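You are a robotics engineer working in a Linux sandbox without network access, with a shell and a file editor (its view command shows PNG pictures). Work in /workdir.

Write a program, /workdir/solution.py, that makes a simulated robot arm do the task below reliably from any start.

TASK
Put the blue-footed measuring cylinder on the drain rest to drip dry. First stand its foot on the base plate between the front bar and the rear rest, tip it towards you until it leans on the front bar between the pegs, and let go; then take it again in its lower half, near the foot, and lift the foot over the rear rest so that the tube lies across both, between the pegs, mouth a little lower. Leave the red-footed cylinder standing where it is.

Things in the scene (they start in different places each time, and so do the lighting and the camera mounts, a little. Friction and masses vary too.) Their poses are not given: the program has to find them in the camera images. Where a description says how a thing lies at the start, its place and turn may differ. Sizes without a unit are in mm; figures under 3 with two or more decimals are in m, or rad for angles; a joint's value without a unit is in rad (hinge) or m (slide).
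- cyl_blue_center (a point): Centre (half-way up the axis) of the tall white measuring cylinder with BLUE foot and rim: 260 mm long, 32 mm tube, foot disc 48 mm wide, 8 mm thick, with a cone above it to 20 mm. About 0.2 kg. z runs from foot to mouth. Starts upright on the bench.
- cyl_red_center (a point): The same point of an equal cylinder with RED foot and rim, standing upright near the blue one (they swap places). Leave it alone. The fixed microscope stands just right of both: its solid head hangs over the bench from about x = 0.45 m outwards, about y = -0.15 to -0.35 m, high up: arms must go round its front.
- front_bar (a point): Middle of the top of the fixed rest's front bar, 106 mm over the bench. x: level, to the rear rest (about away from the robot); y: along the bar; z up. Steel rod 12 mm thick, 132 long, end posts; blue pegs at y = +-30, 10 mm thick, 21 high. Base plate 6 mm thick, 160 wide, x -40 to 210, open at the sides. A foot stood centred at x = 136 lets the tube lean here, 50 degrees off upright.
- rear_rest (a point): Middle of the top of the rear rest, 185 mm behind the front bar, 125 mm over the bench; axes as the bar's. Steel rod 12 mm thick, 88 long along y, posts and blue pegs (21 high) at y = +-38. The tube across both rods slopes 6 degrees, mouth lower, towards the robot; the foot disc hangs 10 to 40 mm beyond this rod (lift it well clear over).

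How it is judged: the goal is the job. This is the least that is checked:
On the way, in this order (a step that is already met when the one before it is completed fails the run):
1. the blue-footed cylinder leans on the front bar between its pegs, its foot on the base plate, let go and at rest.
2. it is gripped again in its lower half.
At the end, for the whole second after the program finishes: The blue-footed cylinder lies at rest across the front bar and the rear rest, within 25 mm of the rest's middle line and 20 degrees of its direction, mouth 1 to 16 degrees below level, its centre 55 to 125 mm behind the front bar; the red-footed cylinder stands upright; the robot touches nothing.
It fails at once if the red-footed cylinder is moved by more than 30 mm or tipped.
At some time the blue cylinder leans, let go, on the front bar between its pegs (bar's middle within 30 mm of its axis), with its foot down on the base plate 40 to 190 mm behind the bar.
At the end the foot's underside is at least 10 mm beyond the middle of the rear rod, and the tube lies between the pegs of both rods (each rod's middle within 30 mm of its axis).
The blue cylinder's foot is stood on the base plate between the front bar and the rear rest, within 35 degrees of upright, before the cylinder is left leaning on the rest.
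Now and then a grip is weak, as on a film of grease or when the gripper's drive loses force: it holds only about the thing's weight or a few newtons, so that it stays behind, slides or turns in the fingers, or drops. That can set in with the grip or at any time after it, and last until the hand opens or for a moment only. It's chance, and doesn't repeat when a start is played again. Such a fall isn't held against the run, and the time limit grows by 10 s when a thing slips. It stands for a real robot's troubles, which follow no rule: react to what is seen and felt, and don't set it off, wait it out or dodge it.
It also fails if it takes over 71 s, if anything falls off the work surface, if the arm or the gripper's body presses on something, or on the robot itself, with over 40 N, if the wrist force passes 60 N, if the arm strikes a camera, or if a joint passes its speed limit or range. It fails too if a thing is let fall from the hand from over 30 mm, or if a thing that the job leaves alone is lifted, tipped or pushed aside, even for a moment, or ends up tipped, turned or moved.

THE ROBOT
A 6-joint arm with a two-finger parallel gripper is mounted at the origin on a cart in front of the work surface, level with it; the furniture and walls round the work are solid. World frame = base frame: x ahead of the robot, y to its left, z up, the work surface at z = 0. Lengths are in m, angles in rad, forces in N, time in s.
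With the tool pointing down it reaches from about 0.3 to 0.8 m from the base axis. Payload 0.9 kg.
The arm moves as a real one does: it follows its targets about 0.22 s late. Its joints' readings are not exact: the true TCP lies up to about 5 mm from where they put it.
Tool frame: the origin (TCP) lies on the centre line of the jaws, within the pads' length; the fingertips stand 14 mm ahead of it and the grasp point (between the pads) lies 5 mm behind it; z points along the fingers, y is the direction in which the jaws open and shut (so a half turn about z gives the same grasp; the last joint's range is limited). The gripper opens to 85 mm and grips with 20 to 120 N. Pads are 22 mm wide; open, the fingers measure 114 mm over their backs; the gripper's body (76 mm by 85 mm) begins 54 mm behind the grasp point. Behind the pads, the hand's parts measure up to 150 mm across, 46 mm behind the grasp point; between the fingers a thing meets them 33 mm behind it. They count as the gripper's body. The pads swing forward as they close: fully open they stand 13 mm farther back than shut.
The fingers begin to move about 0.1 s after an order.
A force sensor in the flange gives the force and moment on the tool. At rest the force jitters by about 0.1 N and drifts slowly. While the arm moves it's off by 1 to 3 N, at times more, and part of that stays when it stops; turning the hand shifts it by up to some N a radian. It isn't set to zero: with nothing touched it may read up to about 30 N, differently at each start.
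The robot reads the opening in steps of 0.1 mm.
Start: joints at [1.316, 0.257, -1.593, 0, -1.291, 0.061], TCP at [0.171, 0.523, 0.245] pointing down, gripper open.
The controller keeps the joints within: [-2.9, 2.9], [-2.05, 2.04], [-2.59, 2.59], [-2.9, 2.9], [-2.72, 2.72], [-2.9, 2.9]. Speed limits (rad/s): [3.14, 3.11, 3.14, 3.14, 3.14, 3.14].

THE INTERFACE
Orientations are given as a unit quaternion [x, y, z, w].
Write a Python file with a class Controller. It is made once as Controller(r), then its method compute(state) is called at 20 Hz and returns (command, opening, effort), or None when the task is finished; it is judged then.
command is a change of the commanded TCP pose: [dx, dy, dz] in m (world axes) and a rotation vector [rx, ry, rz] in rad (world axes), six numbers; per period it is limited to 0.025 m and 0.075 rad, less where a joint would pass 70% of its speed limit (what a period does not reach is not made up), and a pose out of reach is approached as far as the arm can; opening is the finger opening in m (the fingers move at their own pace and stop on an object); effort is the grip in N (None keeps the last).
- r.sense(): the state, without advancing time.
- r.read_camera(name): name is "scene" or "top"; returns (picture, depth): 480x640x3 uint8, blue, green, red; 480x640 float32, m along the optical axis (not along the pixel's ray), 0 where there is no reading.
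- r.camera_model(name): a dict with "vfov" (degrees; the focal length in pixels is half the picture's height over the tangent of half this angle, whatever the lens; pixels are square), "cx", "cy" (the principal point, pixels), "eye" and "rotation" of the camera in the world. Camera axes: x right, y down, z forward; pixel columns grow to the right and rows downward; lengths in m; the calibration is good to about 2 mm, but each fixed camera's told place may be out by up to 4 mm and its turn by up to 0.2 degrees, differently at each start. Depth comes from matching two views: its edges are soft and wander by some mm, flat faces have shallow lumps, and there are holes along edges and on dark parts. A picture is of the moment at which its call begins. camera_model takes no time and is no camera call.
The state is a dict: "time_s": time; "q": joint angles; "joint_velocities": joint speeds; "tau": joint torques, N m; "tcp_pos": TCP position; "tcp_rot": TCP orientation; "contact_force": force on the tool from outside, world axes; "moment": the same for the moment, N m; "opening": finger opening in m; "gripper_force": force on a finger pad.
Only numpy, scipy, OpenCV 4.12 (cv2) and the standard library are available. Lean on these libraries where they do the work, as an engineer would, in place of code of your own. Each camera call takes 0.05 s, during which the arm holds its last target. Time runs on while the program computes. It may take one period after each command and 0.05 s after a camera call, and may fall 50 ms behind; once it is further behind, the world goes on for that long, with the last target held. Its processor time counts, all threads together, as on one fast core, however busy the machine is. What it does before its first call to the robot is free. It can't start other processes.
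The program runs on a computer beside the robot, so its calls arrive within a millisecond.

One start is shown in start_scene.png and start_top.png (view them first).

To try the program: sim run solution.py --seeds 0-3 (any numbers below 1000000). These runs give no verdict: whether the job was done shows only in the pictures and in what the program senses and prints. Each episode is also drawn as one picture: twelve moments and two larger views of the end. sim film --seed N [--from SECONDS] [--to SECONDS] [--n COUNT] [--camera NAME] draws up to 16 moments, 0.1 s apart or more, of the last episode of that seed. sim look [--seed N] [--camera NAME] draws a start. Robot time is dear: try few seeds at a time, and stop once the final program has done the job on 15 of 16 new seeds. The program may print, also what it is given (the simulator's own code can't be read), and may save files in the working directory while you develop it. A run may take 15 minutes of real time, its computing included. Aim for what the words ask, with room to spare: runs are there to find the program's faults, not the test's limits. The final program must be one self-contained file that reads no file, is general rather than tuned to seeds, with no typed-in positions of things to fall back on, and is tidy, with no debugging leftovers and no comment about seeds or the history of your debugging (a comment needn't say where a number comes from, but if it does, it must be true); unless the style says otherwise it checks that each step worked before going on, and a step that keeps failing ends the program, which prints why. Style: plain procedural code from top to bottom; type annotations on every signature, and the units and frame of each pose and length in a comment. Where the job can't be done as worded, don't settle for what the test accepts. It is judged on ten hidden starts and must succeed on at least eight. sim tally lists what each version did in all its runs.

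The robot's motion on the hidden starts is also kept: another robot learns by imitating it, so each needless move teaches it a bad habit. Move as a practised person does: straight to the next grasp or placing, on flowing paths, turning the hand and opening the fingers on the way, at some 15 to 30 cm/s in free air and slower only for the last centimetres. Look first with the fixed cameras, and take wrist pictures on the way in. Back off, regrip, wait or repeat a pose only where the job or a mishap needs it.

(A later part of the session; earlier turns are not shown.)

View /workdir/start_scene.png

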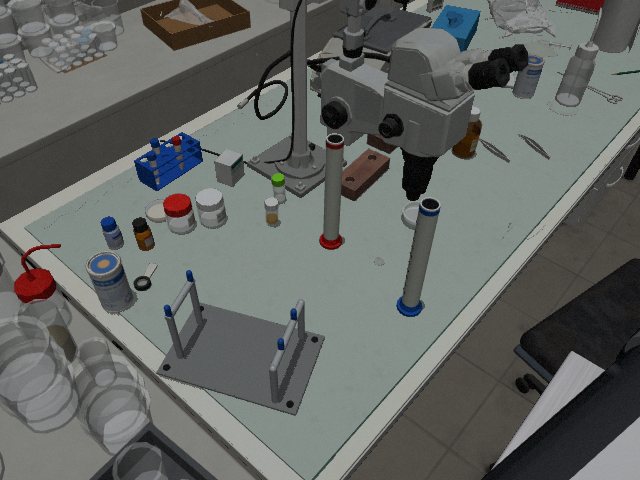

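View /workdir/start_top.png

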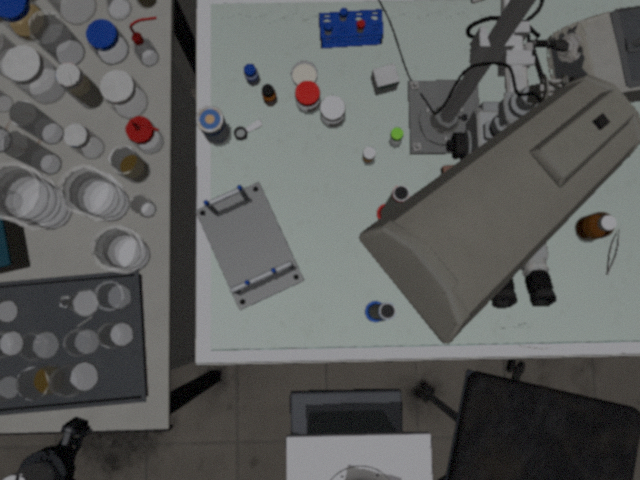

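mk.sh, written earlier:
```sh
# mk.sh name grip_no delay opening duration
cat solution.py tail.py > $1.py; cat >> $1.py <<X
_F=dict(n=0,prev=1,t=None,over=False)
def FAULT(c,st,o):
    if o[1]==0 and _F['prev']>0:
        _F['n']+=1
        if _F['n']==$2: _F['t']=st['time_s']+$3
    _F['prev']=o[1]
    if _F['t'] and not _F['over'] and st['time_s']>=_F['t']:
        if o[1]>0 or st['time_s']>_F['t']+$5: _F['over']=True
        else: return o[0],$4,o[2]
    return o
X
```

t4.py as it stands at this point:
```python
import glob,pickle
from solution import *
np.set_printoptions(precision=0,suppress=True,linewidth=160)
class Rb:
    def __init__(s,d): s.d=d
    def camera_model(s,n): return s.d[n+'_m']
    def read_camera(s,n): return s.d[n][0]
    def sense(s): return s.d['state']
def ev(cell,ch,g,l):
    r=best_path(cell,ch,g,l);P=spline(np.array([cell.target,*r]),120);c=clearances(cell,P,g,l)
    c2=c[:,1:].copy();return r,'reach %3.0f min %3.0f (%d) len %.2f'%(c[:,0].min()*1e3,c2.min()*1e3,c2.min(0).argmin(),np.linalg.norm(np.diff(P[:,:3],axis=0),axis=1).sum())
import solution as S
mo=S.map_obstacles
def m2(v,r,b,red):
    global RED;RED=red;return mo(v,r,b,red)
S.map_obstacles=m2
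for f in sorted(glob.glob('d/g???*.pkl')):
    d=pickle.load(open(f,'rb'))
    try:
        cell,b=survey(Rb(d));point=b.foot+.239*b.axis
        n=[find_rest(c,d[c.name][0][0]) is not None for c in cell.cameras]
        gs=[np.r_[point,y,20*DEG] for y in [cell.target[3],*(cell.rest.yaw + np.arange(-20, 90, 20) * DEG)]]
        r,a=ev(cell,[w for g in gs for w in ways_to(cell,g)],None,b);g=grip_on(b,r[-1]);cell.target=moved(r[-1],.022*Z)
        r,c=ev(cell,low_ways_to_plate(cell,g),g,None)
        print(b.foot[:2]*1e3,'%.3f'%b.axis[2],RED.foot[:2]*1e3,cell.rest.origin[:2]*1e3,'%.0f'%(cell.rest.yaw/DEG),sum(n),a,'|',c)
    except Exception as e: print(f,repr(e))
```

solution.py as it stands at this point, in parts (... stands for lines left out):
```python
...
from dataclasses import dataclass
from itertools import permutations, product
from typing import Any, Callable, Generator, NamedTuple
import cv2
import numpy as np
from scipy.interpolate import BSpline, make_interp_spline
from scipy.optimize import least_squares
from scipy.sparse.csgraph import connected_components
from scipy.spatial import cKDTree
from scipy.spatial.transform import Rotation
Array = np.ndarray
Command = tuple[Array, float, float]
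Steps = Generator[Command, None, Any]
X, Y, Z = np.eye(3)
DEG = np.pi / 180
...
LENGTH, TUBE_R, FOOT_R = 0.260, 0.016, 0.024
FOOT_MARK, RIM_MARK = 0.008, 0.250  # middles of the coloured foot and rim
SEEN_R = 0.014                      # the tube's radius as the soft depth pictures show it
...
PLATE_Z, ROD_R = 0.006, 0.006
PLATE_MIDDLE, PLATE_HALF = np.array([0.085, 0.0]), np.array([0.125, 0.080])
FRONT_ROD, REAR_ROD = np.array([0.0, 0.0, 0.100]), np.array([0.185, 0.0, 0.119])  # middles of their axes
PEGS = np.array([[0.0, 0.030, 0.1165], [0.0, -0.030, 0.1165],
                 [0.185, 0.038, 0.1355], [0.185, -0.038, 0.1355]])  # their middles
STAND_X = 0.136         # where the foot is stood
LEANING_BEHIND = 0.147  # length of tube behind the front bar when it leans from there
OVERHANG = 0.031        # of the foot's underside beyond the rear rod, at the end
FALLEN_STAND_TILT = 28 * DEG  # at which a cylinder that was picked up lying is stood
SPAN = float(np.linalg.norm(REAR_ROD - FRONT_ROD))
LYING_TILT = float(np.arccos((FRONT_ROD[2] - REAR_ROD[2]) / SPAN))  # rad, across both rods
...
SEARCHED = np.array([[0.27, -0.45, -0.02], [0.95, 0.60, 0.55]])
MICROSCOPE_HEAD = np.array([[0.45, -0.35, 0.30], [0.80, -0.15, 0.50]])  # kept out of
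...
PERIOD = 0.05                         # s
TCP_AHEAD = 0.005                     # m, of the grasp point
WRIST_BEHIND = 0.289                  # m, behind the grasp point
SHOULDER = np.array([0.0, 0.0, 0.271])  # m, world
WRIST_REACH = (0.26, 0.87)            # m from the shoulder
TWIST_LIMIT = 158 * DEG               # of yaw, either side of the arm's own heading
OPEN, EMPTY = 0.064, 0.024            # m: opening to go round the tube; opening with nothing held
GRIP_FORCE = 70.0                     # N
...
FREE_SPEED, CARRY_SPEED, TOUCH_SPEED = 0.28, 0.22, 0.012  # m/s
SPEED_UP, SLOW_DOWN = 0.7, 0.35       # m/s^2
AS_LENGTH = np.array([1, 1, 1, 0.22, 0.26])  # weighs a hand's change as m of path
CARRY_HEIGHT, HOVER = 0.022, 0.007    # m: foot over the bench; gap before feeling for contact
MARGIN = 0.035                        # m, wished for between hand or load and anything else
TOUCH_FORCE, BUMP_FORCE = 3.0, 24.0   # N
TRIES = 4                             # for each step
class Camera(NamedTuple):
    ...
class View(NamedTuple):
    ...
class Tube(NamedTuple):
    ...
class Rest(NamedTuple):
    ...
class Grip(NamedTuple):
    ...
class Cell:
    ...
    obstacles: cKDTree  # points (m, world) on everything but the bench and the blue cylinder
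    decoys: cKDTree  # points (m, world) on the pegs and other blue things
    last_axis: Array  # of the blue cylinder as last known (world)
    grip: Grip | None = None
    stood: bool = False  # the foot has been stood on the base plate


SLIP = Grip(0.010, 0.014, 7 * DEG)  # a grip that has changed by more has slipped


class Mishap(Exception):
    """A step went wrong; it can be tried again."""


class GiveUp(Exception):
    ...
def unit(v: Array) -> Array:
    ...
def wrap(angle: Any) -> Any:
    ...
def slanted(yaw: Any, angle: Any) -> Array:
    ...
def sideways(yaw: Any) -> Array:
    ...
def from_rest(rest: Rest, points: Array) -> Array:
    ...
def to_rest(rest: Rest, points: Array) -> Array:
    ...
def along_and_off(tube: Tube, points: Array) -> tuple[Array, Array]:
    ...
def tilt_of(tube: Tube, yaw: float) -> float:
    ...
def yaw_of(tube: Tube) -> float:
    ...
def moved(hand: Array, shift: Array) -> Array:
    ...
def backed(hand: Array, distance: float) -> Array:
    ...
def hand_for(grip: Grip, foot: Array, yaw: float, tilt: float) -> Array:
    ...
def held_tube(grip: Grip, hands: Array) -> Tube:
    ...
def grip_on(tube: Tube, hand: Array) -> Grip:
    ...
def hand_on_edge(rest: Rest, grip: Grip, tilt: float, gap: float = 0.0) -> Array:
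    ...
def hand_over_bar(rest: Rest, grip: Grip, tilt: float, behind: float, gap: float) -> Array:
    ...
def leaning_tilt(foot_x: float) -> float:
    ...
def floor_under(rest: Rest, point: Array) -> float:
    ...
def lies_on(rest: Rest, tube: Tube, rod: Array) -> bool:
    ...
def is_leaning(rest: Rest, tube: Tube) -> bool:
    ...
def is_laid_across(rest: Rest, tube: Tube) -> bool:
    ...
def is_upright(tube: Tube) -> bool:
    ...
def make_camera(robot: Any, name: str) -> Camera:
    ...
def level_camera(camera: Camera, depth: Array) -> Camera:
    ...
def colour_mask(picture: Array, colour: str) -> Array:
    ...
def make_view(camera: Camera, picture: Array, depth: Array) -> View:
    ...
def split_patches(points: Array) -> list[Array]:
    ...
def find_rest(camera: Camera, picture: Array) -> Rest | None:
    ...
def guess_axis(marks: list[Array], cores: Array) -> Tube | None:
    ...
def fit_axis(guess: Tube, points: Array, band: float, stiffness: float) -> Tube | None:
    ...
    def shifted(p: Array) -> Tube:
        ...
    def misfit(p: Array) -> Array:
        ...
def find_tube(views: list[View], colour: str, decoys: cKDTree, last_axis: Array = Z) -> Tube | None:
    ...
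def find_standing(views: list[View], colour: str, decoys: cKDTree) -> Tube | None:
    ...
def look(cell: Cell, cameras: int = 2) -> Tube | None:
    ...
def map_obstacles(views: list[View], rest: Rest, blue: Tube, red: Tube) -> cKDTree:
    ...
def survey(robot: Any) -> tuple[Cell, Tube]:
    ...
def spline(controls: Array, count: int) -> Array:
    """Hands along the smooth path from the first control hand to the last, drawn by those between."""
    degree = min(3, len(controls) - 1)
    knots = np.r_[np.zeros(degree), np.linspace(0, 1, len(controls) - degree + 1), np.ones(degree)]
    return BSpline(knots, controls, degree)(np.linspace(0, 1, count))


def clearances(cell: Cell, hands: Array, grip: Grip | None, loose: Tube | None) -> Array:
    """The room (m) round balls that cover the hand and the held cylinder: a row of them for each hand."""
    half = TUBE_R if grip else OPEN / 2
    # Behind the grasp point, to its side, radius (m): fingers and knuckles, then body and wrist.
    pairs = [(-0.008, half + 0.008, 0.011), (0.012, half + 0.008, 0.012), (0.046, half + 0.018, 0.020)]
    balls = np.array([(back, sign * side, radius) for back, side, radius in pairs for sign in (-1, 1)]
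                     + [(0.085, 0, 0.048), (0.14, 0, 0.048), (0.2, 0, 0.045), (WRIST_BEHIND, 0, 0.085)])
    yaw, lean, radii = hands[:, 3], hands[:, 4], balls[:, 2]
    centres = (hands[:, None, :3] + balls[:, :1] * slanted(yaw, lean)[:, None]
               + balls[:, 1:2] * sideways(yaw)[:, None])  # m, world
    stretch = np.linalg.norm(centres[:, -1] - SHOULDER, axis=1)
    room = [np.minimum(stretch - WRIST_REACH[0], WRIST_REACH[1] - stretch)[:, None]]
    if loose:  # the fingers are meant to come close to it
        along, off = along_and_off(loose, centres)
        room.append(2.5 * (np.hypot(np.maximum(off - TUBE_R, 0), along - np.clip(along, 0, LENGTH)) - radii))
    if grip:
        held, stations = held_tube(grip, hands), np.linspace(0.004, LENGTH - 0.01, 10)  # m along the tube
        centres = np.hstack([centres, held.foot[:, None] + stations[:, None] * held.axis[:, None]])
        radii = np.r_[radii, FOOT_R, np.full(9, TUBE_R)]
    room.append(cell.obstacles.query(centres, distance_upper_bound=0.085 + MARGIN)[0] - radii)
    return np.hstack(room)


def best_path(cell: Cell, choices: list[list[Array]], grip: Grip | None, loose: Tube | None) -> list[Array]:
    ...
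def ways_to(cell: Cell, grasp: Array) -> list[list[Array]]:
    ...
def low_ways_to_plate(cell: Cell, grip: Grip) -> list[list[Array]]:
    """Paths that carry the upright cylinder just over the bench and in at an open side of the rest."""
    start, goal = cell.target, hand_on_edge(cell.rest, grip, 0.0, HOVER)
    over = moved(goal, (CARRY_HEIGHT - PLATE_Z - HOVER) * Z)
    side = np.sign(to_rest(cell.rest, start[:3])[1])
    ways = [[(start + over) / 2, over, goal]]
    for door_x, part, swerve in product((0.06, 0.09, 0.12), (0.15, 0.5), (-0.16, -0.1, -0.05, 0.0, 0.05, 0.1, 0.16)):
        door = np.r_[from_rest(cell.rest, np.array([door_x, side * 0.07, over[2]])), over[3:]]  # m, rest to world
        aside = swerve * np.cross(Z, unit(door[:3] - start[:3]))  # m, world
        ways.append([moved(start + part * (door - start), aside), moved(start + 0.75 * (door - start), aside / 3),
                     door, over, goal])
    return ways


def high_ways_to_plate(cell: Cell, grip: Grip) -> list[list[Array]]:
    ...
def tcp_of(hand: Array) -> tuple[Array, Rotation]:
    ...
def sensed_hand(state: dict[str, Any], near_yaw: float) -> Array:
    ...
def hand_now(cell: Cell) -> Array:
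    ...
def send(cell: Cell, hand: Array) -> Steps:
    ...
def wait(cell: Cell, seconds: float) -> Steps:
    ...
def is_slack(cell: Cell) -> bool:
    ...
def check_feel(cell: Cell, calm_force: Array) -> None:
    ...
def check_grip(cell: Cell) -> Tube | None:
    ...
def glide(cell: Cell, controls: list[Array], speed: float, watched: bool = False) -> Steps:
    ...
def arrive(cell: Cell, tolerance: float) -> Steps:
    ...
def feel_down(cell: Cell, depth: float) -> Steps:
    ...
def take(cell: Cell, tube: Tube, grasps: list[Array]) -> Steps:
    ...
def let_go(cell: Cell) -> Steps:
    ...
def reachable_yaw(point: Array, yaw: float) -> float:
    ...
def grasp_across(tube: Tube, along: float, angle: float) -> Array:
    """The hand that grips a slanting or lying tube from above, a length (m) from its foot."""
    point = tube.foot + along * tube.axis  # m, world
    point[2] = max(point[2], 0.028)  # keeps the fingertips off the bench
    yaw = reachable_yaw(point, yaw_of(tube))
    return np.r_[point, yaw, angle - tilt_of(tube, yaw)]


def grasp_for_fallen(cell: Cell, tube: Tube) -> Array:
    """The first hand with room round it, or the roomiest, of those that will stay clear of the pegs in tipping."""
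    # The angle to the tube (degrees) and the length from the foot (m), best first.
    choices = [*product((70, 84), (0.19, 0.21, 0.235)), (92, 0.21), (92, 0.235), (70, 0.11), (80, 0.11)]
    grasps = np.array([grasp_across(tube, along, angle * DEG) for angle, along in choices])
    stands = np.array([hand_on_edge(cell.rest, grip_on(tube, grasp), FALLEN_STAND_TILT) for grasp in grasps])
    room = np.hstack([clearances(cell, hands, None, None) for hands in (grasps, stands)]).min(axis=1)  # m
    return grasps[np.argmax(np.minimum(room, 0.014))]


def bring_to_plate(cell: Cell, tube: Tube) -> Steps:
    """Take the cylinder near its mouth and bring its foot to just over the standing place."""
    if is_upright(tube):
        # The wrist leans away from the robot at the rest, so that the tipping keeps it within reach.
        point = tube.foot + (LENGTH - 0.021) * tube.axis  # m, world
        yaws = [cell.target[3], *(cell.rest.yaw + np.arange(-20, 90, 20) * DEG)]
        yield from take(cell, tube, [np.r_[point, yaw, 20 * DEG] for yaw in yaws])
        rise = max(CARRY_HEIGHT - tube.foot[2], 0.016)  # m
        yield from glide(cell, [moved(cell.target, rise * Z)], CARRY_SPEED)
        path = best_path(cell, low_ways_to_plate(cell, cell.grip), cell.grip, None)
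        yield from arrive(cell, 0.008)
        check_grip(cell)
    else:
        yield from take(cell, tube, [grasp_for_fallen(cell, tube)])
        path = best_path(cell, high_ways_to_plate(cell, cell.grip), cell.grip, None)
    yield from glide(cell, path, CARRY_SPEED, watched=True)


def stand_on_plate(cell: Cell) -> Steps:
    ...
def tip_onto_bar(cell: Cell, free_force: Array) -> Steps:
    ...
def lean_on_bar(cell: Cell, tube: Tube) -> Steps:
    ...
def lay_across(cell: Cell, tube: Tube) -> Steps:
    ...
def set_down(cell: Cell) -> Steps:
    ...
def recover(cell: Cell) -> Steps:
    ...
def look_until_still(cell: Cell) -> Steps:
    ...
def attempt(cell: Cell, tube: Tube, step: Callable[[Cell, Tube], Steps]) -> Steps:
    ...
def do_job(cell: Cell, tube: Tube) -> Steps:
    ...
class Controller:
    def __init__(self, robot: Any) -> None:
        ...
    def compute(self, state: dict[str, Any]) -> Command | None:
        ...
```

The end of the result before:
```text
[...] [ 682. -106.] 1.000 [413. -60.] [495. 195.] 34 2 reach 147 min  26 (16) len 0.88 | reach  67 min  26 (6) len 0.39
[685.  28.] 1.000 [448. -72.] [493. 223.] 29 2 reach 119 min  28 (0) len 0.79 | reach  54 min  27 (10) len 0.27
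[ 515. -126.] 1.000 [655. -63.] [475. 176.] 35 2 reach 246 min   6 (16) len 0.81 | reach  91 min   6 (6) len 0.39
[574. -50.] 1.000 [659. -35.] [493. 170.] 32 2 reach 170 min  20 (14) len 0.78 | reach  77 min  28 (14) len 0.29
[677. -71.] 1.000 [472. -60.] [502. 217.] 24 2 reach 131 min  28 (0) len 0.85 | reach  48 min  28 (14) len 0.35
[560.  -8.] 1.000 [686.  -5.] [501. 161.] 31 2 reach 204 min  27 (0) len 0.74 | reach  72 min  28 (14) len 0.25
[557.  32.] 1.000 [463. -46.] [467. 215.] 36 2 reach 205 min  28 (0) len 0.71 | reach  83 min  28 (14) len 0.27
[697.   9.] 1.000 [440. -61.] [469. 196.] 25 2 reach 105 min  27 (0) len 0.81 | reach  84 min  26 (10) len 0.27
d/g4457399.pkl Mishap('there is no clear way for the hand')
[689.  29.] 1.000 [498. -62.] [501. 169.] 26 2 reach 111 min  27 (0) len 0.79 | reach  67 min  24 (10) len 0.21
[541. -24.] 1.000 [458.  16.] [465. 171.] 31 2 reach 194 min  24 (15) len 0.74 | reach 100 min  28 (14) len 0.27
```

```bash
cd /workdir; cat > t5.py <<'E'
exec(open('t4.py').read().split("for f in sorted")[0])
d=pickle.load(open('d/g4457399.pkl','rb'));cell,b=survey(Rb(d));print(b,RED,cell.rest.origin*1e3)
point=b.foot+.239*b.axis
for y in [cell.target[3],*(cell.rest.yaw + np.arange(-20, 90, 20) * DEG)]:
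    print(round(y/DEG),clearances(cell,np.r_[point,y,20*DEG][None],None,b).clip(-1,.099)*1e3)
cv2.imwrite('z.png',np.hstack([d['scene'][0][0],d['top'][0][0]]))
E
python3 t5.py
```

View /workdir/z.png

```text
Tube(foot=array([ 1., -0.,  0.]), axis=array([ 0., -0.,  1.])) Tube(foot=array([ 1., -0.,  0.]), axis=array([ 0., -0.,  1.])) [466. 169.   0.]
72 [[ 99.  33.  33.  31.  31.  57.  57.  31.  99.  99.  99.  19.  55.  15.  39.  -1.  12. -24.  -8.  13.   3.]]
11 [[ 99.  33.  33.  31.  31.  57.  57.  31.  99.  99.  99.   6.  65.   2.  48. -14.  29. -43. -40. -31. -67.]]
31 [[ 99.  33.  33.  31.  31.  57.  57.  31.  99.  99.  99.   9.  62.   7.  47.  -4.  28. -39. -26. -16. -39.]]
51 [[ 99.  33.  33.  31.  31.  57.  57.  31.  99.  99.  99.  16.  59.  12.  42.  -1.  21. -31. -17.   2. -14.]]
71 [[ 99.  33.  33.  31.  31.  57.  57.  31.  99.  99.  99.  19.  55.  15.  39.  -1.  13. -24.  -8.  13.   2.]]
91 [[ 99.  33.  33.  31.  31.  57.  57.  31.  99.  99.  99.  26.  43.  27.  39.   0.   0. -26.  -7.  16.   7.]]
111 [[ 99.  33.  33.  31.  31.  57.  57.  31.  99.  99.  99.  38.  29.  40.  32.  13.  -1. -26.  -8.  12.   1.]]
```

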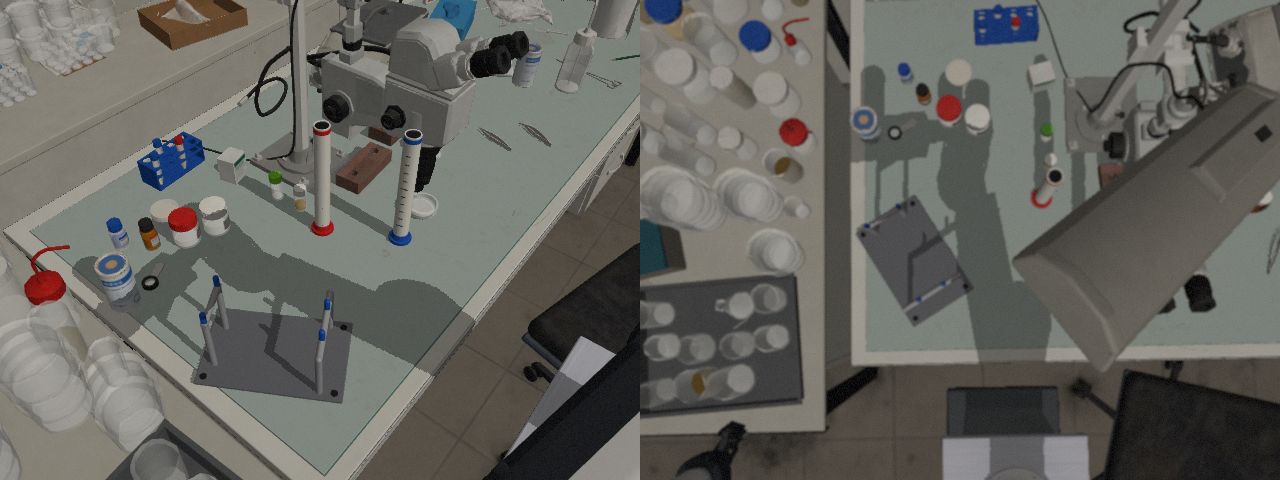

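```bash
cd /workdir; cat > ed.py <<'E'
s=open('solution.py').read()
def rep(a,b):
    global s
    assert s.count(a)==1,(s.count(a),a); s=s.replace(a,b)
rep('''        # The wrist leans away from the robot at the rest, so that the tipping keeps it within reach.
        point = tube.foot + (LENGTH - 0.021) * tube.axis  # m, world
        yaws = [cell.target[3], *(cell.rest.yaw + np.arange(-20, 90, 20) * DEG)]
        yield from take(cell, tube, [np.r_[point, yaw, 20 * DEG] for yaw in yaws])
''','''        yield from take(cell, tube, grasps_for_standing(cell, tube))
''')
rep('''def grasp_for_fallen(''','''def grasps_for_standing(cell: Cell, tube: Tube) -> list[Array]:
    """Hands round the mouth. The wrist leans so as not to fold up in tipping, and further if it needs room."""
    point = tube.foot + (LENGTH - 0.021) * tube.axis  # m, world
    yaws = [cell.target[3], *(cell.rest.yaw + np.arange(-20, 90, 20) * DEG)]
    for lean in (20 * DEG, 32 * DEG, 44 * DEG):
        grasps = [np.r_[point, yaw, lean] for yaw in yaws]
        if clearances(cell, np.array(grasps), None, None).min(axis=1).max() > 0.008:
            break
    return grasps


def grasp_for_fallen(''')
rep('''    start, goal = cell.target, hand_on_edge(cell.rest, grip, 0.0, HOVER)
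    over = moved''','''    tilts = np.arange(0, 26, 5) * DEG  # it is stood as upright as the arm's reach allows
    goals = np.array([hand_on_edge(cell.rest, grip, tilt, HOVER) for tilt in tilts])
    start, goal = cell.target, goals[np.argmax(np.minimum(reach_left(goals), 0.03))]
    over = moved''')
rep('''        door = np.r_[from_rest(cell.rest, np.array([door_x, side * 0.07, over[2]])), over[3:]]  # m, rest to world
''','''        shift = np.array([door_x - STAND_X, side * 0.07, 0.0])  # m, rest
        door = moved(over, from_rest(cell.rest, shift) - cell.rest.origin)
''')
rep('''    stretch = np.linalg.norm(centres[:, -1] - SHOULDER, axis=1)
    room = [np.minimum(stretch - WRIST_REACH[0], WRIST_REACH[1] - stretch)[:, None]]
''','''    room = [reach_left(hands)[:, None]]
''')
rep('''def clearances(''','''def reach_left(hands: Array) -> Array:
    """For each hand, how far (m) the wrist is from the arm's being fully folded or stretched."""
    stretch = np.linalg.norm(hands[:, :3] + WRIST_BEHIND * slanted(hands[:, 3], hands[:, 4]) - SHOULDER, axis=1)
    return np.minimum(stretch - WRIST_REACH[0], WRIST_REACH[1] - stretch)


def clearances(''')
open('solution.py','w').write(s)
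s=open('t4.py').read()
rep("gs=[np.r_[point,y,20*DEG] for y in [cell.target[3],*(cell.rest.yaw + np.arange(-20, 90, 20) * DEG)]]","gs=grasps_for_standing(cell,b)")
rep("sum(n),a,'|',c)","sum(n),a,'|',c,'angle %.0f tilt %.0f'%(g.angle/DEG,(g.angle-r[-1][4])/DEG))")
s=s.replace("d/g???*.pkl","d/g*.pkl")
open('t4.py','w').write(s)
E
python3 ed.py; python3 t4.py | grep -v "angle 20 tilt -\?0"; ls -tr --full-time d | tail -24 | grep -n 4457399; ls -tr d | tail -24 | tr '\n' ' '
```

```text
[ 637. -126.] 1.000 [532. -73.] [464.  89.] 20 2 reach 162 min  21 (16) len 0.86 | reach  78 min  21 (6) len 0.27 angle 32 tilt 0
[ 515. -126.] 1.000 [655. -63.] [475. 176.] 35 2 reach 245 min  21 (16) len 0.80 | reach  48 min  21 (6) len 0.39 angle 32 tilt 0
[ 533. -157.] 1.000 [674. -78.] [466. 169.] 31 2 reach 246 min   4 (16) len 0.82 | reach  54 min   4 (6) len 0.39 angle 44 tilt 5
12:-rw-r--r-- 1 agent agent  4302166 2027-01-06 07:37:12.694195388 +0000 g4457399.pkl
g4266215.pkl g4213672.pkl g4454930.pkl g4086646.pkl g4158692.pkl g4258944.pkl g4067868.pkl g4172218.pkl g4176274.pkl g4193023.pkl g4183612.pkl g4457399.pkl g4207804.pkl g4494050.pkl g4251884.pkl g4276101.pkl g4416674.pkl g4469533.pkl g4350402.pkl g4194522.pkl g4379898.pkl g4162465.pkl g4073967.pkl g4212644.pkl
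```

```bash
cd /workdir; for s in 108 109 110 111 112 113; do p=$(sim look --seed $s --camera scene | grep -o '/workdir[^ ]*png' | head -1); python3 -c "
import cv2,pickle,numpy as np
a=cv2.imread('$p');b=pickle.load(open('d/g4457399.pkl','rb'))['scene'][0][0]
print($s,a.shape,np.abs(cv2.resize(a,(640,480)).astype(int)-b).mean())"; done
```

```text
108 (480, 640, 3) 26.858896484375
109 (480, 640, 3) 32.32544162326389
110 (480, 640, 3) 31.690869140625
111 (480, 640, 3) 0.0
112 (480, 640, 3) 29.989588758680554
113 (480, 640, 3) 36.70259874131944
```

```bash
cd /workdir; cat solution.py tail.py > a.py; sim run a.py --seeds 111,0
```

```text
seed 111: ran (19.56 s, 0.06 s of it while the program computed)
  peaks (forces smoothed over 0.04 s; joint_speed as a share of its limit): {'wrist_N': 15.46, 'joint_speed': 0.35}
  printed:
    rest [466.  168.5   0. ] 31.2
    3.81 take [-111.5 -313.    -0.1] tilt 0.0 yaw 79.2
    6.36 watch [ 0.4 -3.4 -9.6  1.7]
       hover [-0.5  0.4 -0.2  1.2]
    7.71-8.56 feel_down True dz -7.7 tilt 5.0
    8.56-11.01 tip_onto_bar  dz -77.4 tilt 52.5
    11.36 attempt [131.2   0.5  25.3] tilt 51.4 yaw 0.7
    13.16 take [132.1   2.4  27.1] tilt 52.1 yaw 1.3
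       hover [ 0.   0.5 -0.3  2.8]
    15.91-16.91 feel_down True dz -7.5 tilt 96.1
    17.26 attempt [214.3  -2.4 145.5] tilt 95.7 yaw -0.0
    18.16 do_job [214.4  -4.2 145.6] tilt 95.7 yaw -0.7
    Done: the blue cylinder lies across the drain rest.
    watch max [1.6 3.4 9.6 3. ] 17 q range [   6.8   -1.9 -120.9  -46.9 -123.6  -65.2] [ 75.4  53.  -42.4  12.2 -22.6   3.5]
seed 0: ran (19.75 s, 0.05 s of it while the program computed)
  peaks (forces smoothed over 0.04 s; joint_speed as a share of its limit): {'wrist_N': 15.6, 'joint_speed': 0.34}
  printed:
    rest [463.7  88.9   0. ] 20.2
    3.90 take [  88.4 -261.3    2.3] tilt 0.0 yaw -72.8
       hover [-0.4 -0.2 -2.   0.9]
    7.35-8.15 feel_down True dz -7.0 tilt 0.1
    8.15-11.00 tip_onto_bar  dz -76.6 tilt 54.0
    11.35 attempt [127.   -0.6  25.4] tilt 50.7 yaw -0.8
    13.30 take [128.9   1.9  25.6] tilt 51.4 yaw 0.5
       hover [ 2.  -0.2  0.5  1.1]
    16.10-17.10 feel_down True dz -7.5 tilt 96.1
    17.45 attempt [215.5  -0.8 144.1] tilt 95.5 yaw 0.6
    18.35 do_job [215.7  -1.3 144.2] tilt 95.5 yaw 0.1
    Done: the blue cylinder lies across the drain rest.
    watch max [3.7 0.7 2.  2.1] 17 q range [   4.4  -14.6 -133.9  -31.4 -115.   -68.9] [ 75.4  46.9 -50.2   8.9 -21.5   3.5]
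seed 0 drawn, picture: /workdir/pics/film_55_0.png
seed 111 drawn, picture: /workdir/pics/film_55_111.png
2 run
```

```bash
cd /workdir; sed -i 's/SLIP = Grip(0.010, 0.014, 7 \* DEG)  # a grip/SLIP = Grip(0.010, 0.016, 7 * DEG)  # m, m, rad: a grip/' solution.py; grep -n "^SLIP" solution.py; sim run solution.py --seeds 2000-2007
```

```text
119:SLIP = Grip(0.010, 0.016, 7 * DEG)  # m, m, rad: a grip that has changed by more has slipped
seed 2000: ran (18.95 s, 0.05 s of it while the program computed)
  peaks (forces smoothed over 0.04 s; joint_speed as a share of its limit): {'wrist_N': 15.2, 'joint_speed': 0.38}
  printed:
    Done: the blue cylinder lies across the drain rest.
seed 2001: ran (18.6 s, 0.05 s of it while the program computed)
  peaks (forces smoothed over 0.04 s; joint_speed as a share of its limit): {'wrist_N': 14.67, 'joint_speed': 0.35}
  printed:
    Done: the blue cylinder lies across the drain rest.
seed 2002: ran (23.55 s, 0.05 s of it while the program computed)
  peaks (forces smoothed over 0.04 s; joint_speed as a share of its limit): {'wrist_N': 16.22, 'joint_speed': 0.4}
  printed:
    In lay_across: the grip has gone slack.
    Done: the blue cylinder lies across the drain rest.
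seed 2003: ran (18.47 s, 0.07 s of it while the program computed)
  peaks (forces smoothed over 0.04 s; joint_speed as a share of its limit): {'wrist_N': 15.41, 'joint_speed': 0.36}
  printed:
    Done: the blue cylinder lies across the drain rest.
seed 2004: ran (19.67 s, 0.07 s of it while the program computed)
  peaks (forces smoothed over 0.04 s; joint_speed as a share of its limit): {'wrist_N': 16.29, 'joint_speed': 0.38}
  printed:
    Done: the blue cylinder lies across the drain rest.
seed 2005: ran (18.06 s, 0.06 s of it while the program computed)
  peaks (forces smoothed over 0.04 s; joint_speed as a share of its limit): {'wrist_N': 11.95, 'joint_speed': 0.37}
  printed:
    Done: the blue cylinder lies across the drain rest.
seed 2006: ran (19.36 s, 0.06 s of it while the program computed)
  peaks (forces smoothed over 0.04 s; joint_speed as a share of its limit): {'wrist_N': 15.37, 'joint_speed': 0.39}
  printed:
    Done: the blue cylinder lies across the drain rest.
seed 2007: ran (18.82 s, 0.07 s of it while the program computed)
  peaks (forces smoothed over 0.04 s; joint_speed as a share of its limit): {'wrist_N': 14.93, 'joint_speed': 0.37}
  printed:
    Done: the blue cylinder lies across the drain rest.
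seed 2000 drawn, picture: /workdir/pics/film_63_2000.png
seed 2001 drawn, picture: /workdir/pics/film_63_2001.png
seed 2002 drawn, picture: /workdir/pics/film_63_2002.png
seed 2003 drawn, picture: /workdir/pics/film_63_2003.png
seed 2004 drawn, picture: /workdir/pics/film_63_2004.png
seed 2005 drawn, picture: /workdir/pics/film_63_2005.png
seed 2006 drawn, picture: /workdir/pics/film_63_2006.png
seed 2007 drawn, picture: /workdir/pics/film_63_2007.png
8 run
```

```bash
cd /workdir; sim film --seed 2002 --from 10 --to 22 --n 16; python3 -c "
import cv2,numpy as np
I=[cv2.imread(f'pics/film_63_{s}.png')[675:] for s in range(2000,2008)]
cv2.imwrite('z.png',cv2.resize(np.vstack([np.hstack(I[i:i+2]) for i in range(0,8,2)]),None,fx=.8,fy=.8,interpolation=cv2.INTER_AREA))"; ls -t pics | head -1
```

View /workdir/z.png

```text
picture: /workdir/pics/part_2_2002.png
part_2_2002.png
```

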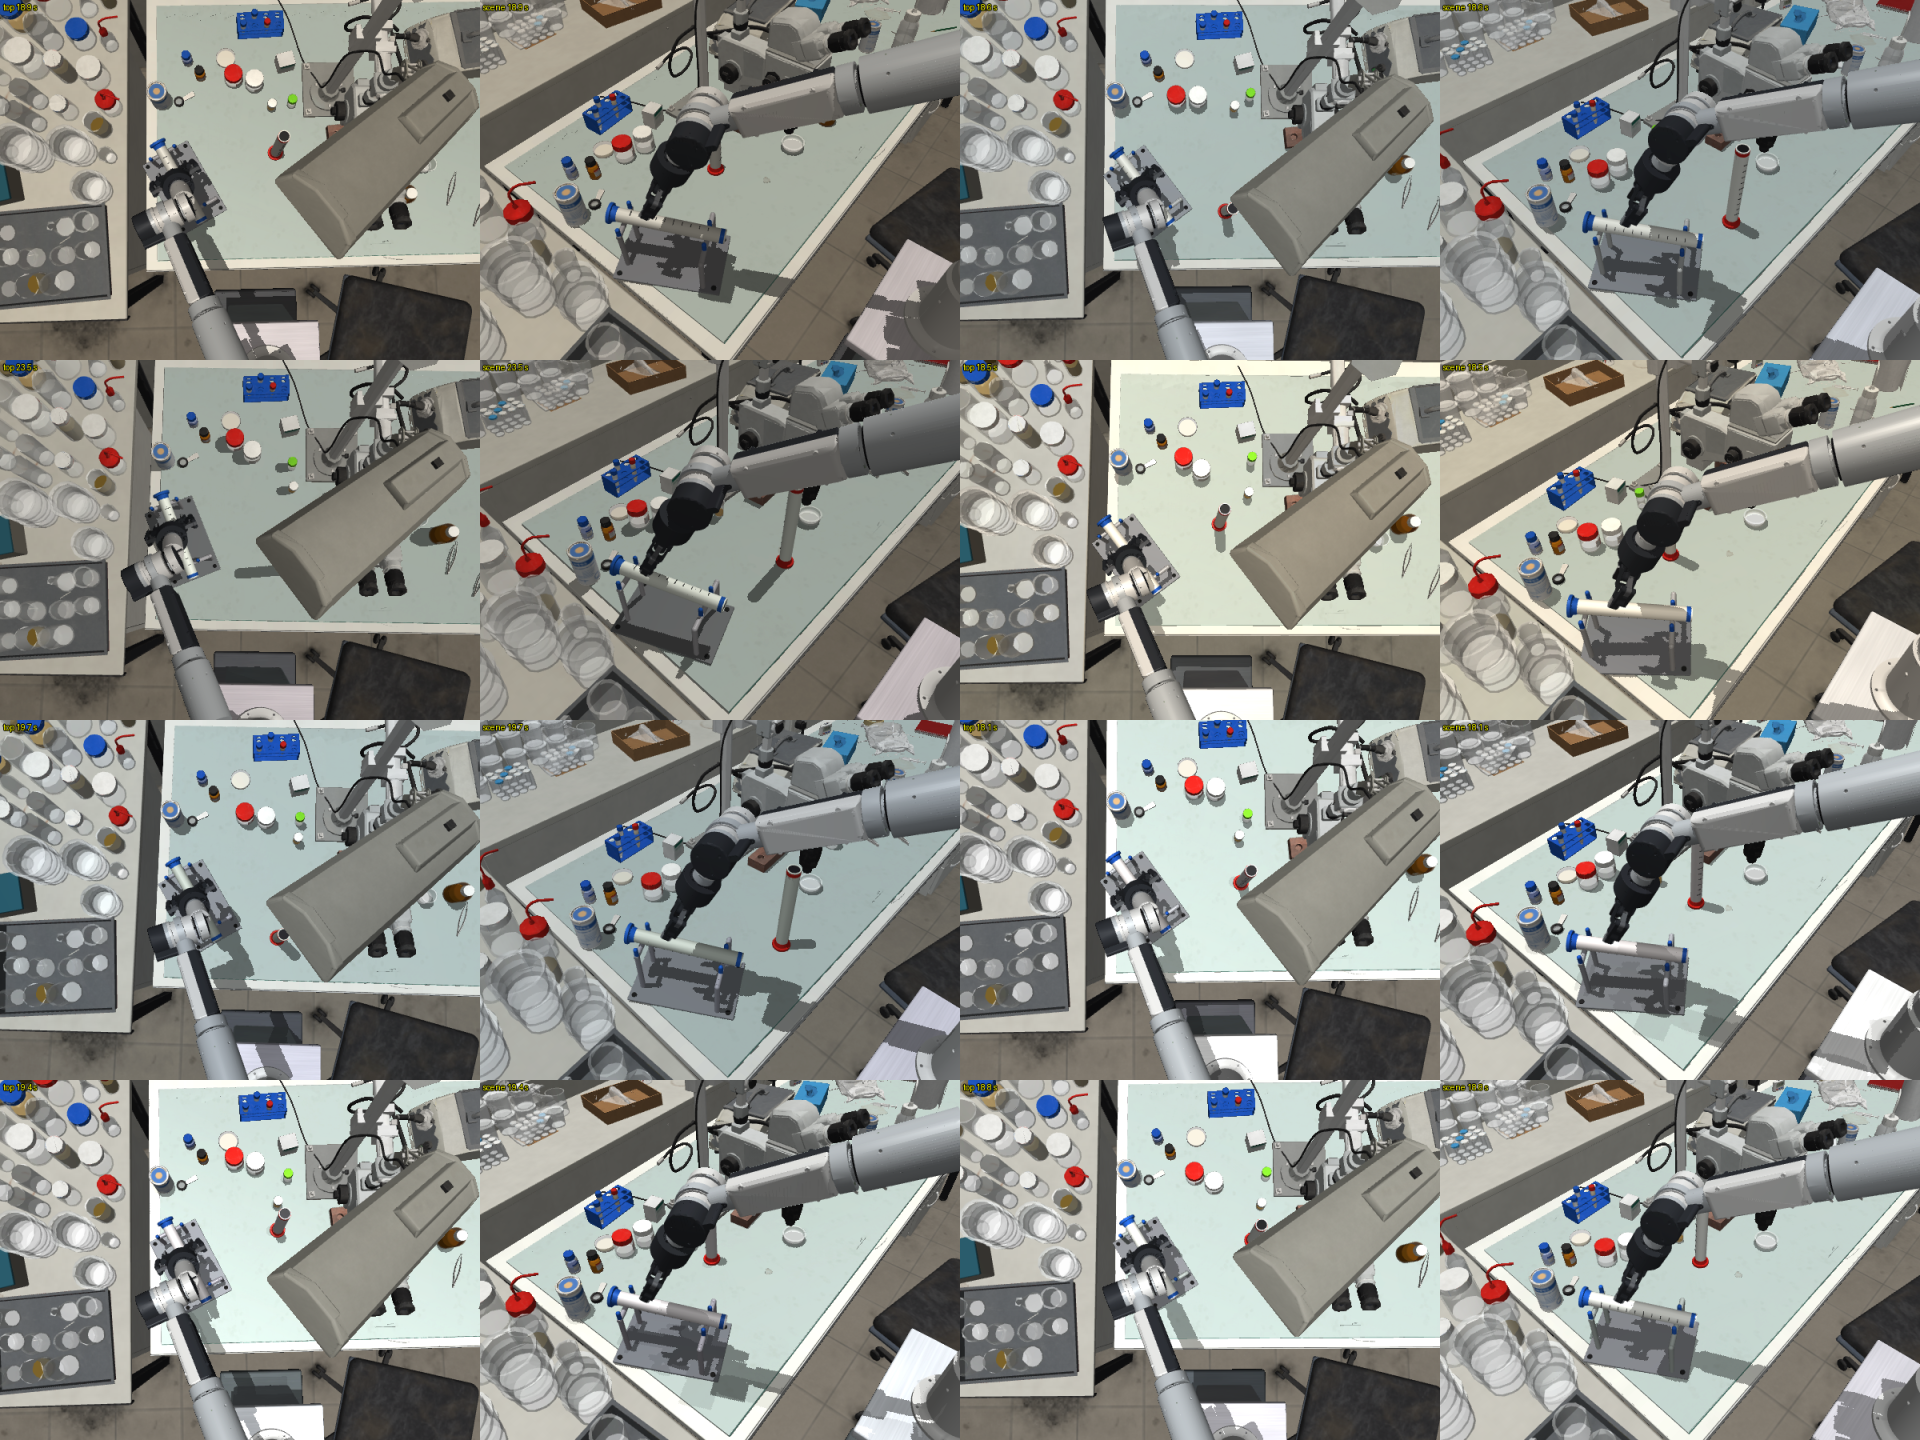

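View /workdir/pics/part_2_2002.png

```bash
cd /workdir; sim run solution.py --seeds 2008-2015 | grep -v drawn; python3 -c "
import cv2,numpy as np,glob
I=[cv2.imread(glob.glob(f'pics/film_*_{s}.png')[0])[675:] for s in range(2008,2016)]
cv2.imwrite('z2.png',cv2.resize(np.vstack([np.hstack(I[i:i+2]) for i in range(0,8,2)]),None,fx=.8,fy=.8,interpolation=cv2.INTER_AREA))"
```

View /workdir/z2.png

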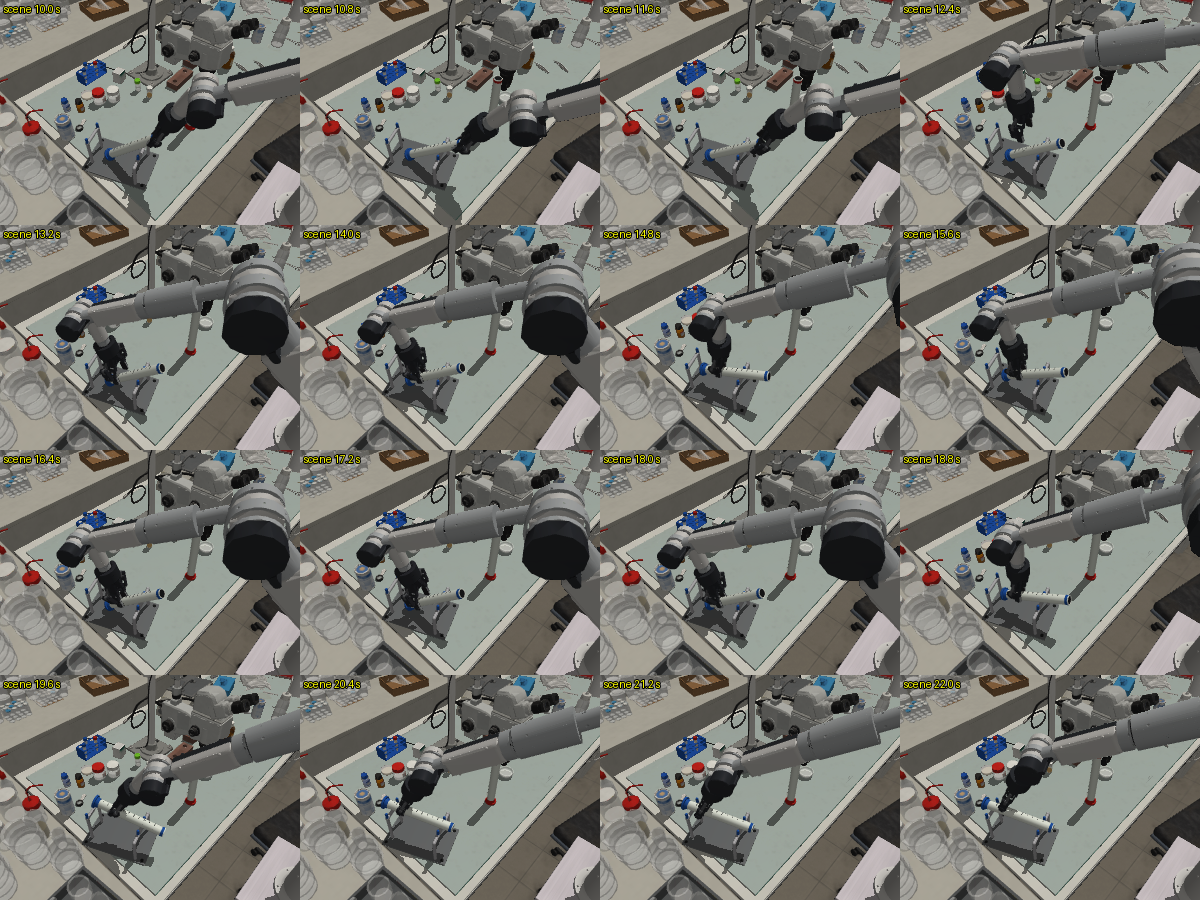

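```text
seed 2008: ran (18.87 s, 0.07 s of it while the program computed)
  peaks (forces smoothed over 0.04 s; joint_speed as a share of its limit): {'wrist_N': 15.23, 'joint_speed': 0.39}
  printed:
    Done: the blue cylinder lies across the drain rest.
seed 2009: ran (19.92 s, 0.07 s of it while the program computed)
  peaks (forces smoothed over 0.04 s; joint_speed as a share of its limit): {'wrist_N': 13.01, 'joint_speed': 0.37}
  printed:
    Done: the blue cylinder lies across the drain rest.
seed 2010: ran (18.51 s, 0.06 s of it while the program computed)
  peaks (forces smoothed over 0.04 s; joint_speed as a share of its limit): {'wrist_N': 8.46, 'joint_speed': 0.37}
  printed:
    Done: the blue cylinder lies across the drain rest.
seed 2011: ran (19.1 s, 0.05 s of it while the program computed)
  peaks (forces smoothed over 0.04 s; joint_speed as a share of its limit): {'wrist_N': 15.62, 'joint_speed': 0.38}
  printed:
    Done: the blue cylinder lies across the drain rest.
seed 2012: ran (18.92 s, 0.07 s of it while the program computed)
  peaks (forces smoothed over 0.04 s; joint_speed as a share of its limit): {'wrist_N': 14.87, 'joint_speed': 0.33}
  printed:
    Done: the blue cylinder lies across the drain rest.
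seed 2013: ran (18.37 s, 0.07 s of it while the program computed)
  peaks (forces smoothed over 0.04 s; joint_speed as a share of its limit): {'wrist_N': 14.61, 'joint_speed': 0.35}
  printed:
    Done: the blue cylinder lies across the drain rest.
seed 2014: ran (19.27 s, 0.07 s of it while the program computed)
  peaks (forces smoothed over 0.04 s; joint_speed as a share of its limit): {'wrist_N': 15.83, 'joint_speed': 0.39}
  printed:
    Done: the blue cylinder lies across the drain rest.
seed 2015: ran (18.96 s, 0.06 s of it while the program computed)
  peaks (forces smoothed over 0.04 s; joint_speed as a share of its limit): {'wrist_N': 15.06, 'joint_speed': 0.35}
  printed:
    Done: the blue cylinder lies across the drain rest.
8 run
```

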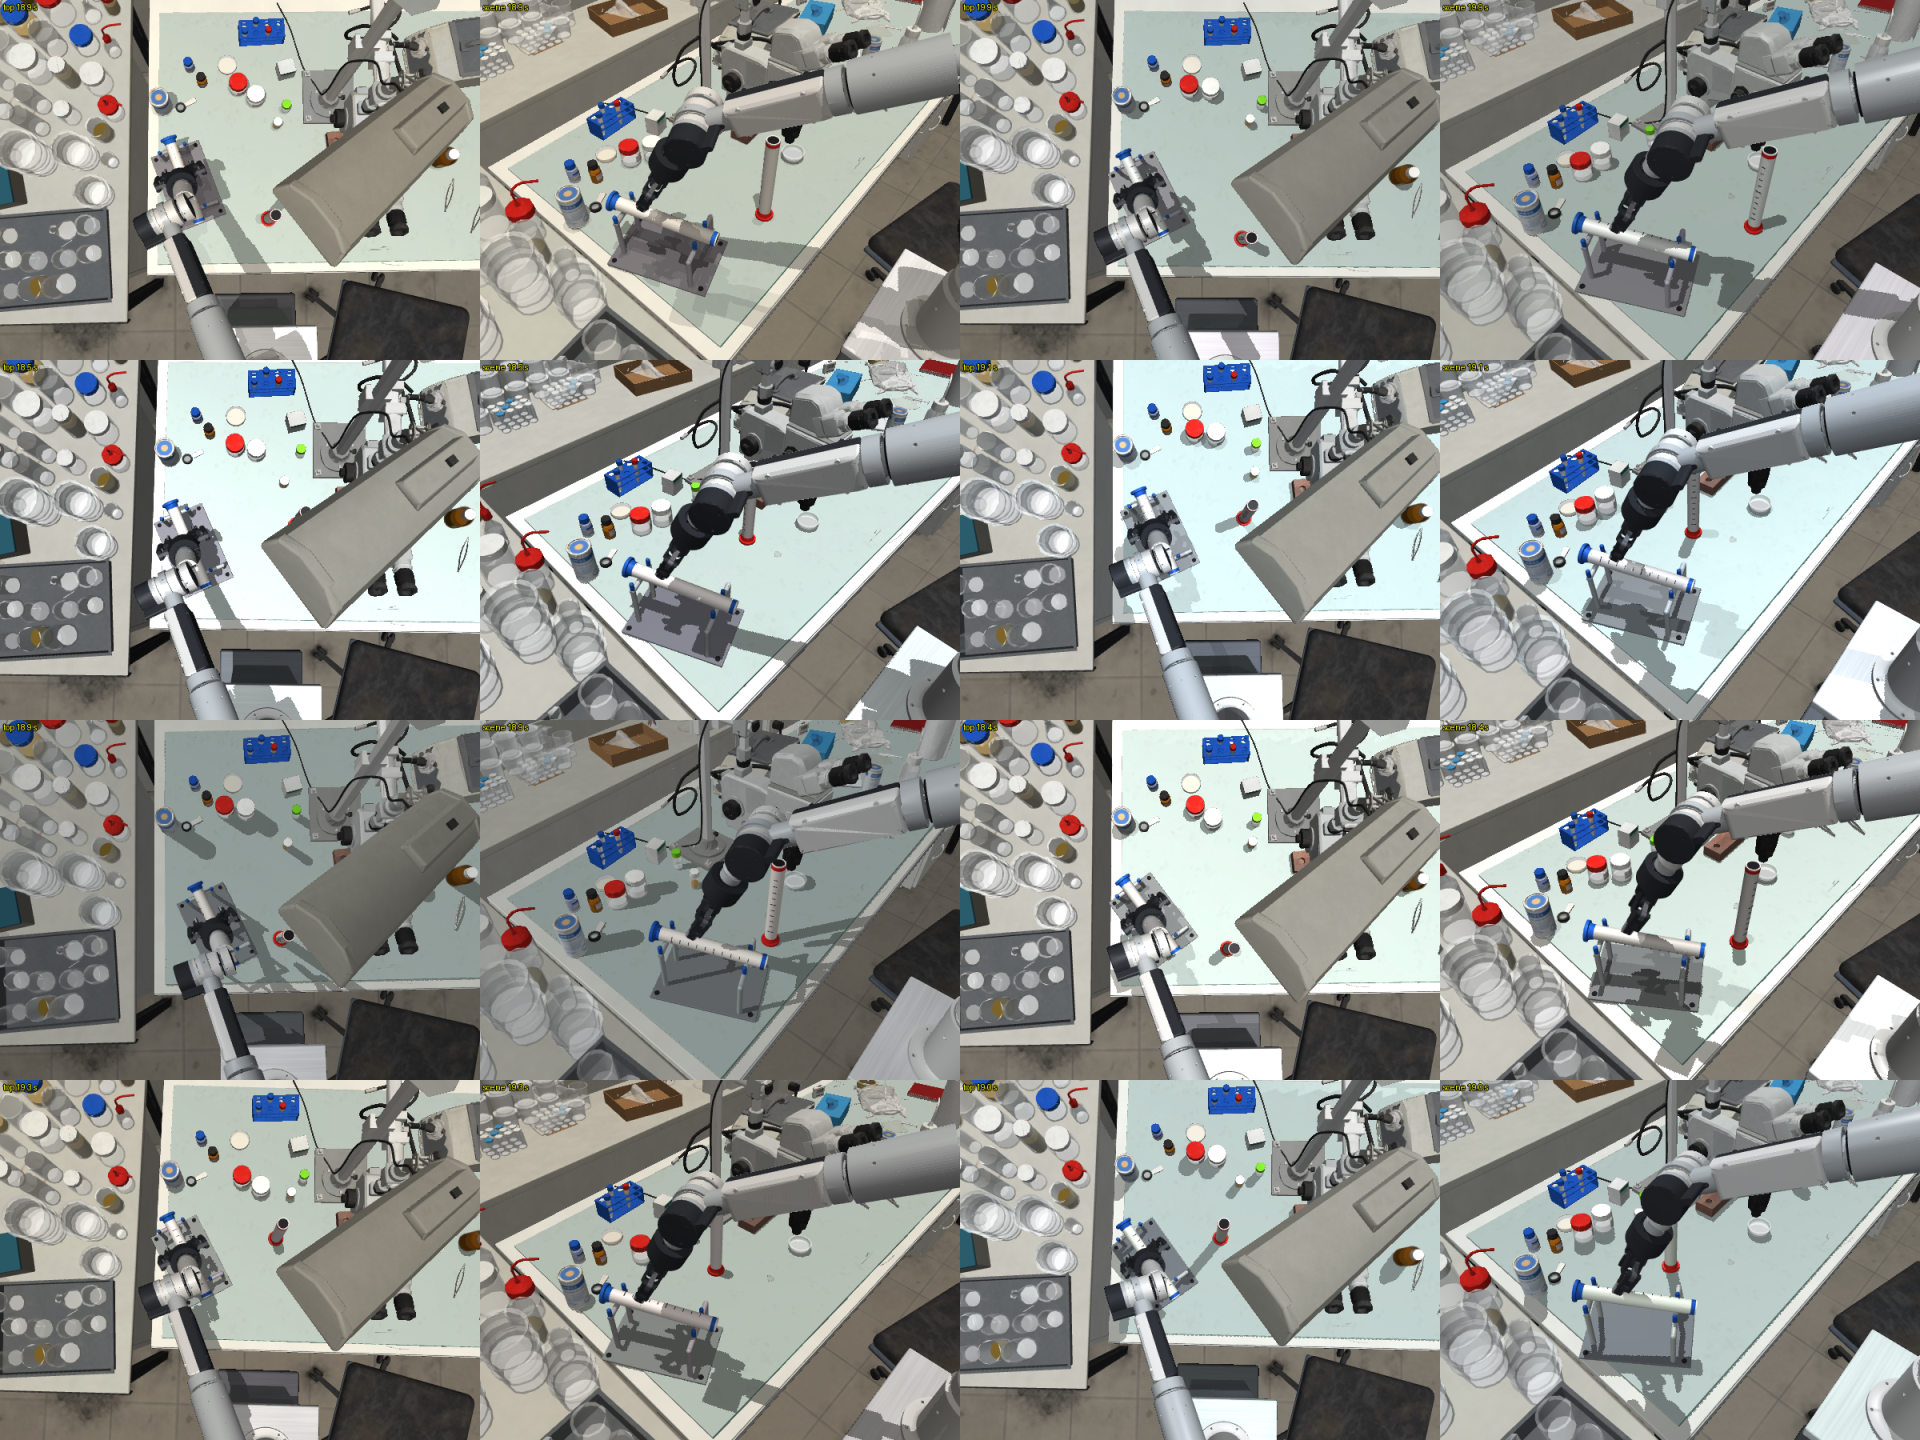

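```bash
cd /workdir; sim tally | tail -12; mkdir -p dev; mv a.py f?.py ed.py grab.py k.py l?.py p?.py t?.py tail.py u.py v*.py mk.sh log0.pkl logs d z*.png hm.png scene.png top.png dev/; ls
```

```text
version 7, fc.py: 1 runs, on seeds 12; peak wrist force 6 N, highest fall 10 mm, largest shift of a thing to be left alone 0 mm
version 8, fd.py: 1 runs, on seeds 13; peak wrist force 16 N, highest fall 35 mm, largest shift of a thing to be left alone 0 mm
version 9, fc.py: 1 runs, on seeds 12; peak wrist force 26 N, highest fall 4 mm, largest shift of a thing to be left alone 0 mm
version 10, fb.py: 2 runs, on seeds 11,14; peak wrist force 44 N, highest fall 20 mm, largest shift of a thing to be left alone 0 mm
version 11, fe.py: 1 runs, on seeds 15; peak wrist force 15 N, highest fall 22 mm, largest shift of a thing to be left alone 0 mm
version 12, ff.py: 1 runs, on seeds 16; peak wrist force 14 N, highest fall 1 mm, largest shift of a thing to be left alone 0 mm
version 13, fc.py: 2 runs, on seeds 12,17; peak wrist force 16 N, highest fall 14 mm, largest shift of a thing to be left alone 0 mm
version 14, fb.py: 1 runs, on seeds 11; peak wrist force 60 N, highest fall 16 mm, largest shift of a thing to be left alone 0 mm
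version 15, fb.py: 1 runs, on seeds 11; peak wrist force 19 N, highest fall 29 mm, largest shift of a thing to be left alone 0 mm
version 16, grab.py: 24 runs, on seeds 100-123; peak wrist force 0 N, highest fall 0 mm, largest shift of a thing to be left alone 0 mm
version 17, a.py: 2 runs, on seeds 0,111; peak wrist force 16 N, highest fall 2 mm, largest shift of a thing to be left alone 0 mm
version 18, solution.py as it stands: 16 runs, on seeds 2000-2015; peak wrist force 16 N, highest fall 1 mm, largest shift of a thing to be left alone 0 mm
dev
pics
solution.py
start_scene.png
start_top.png
```

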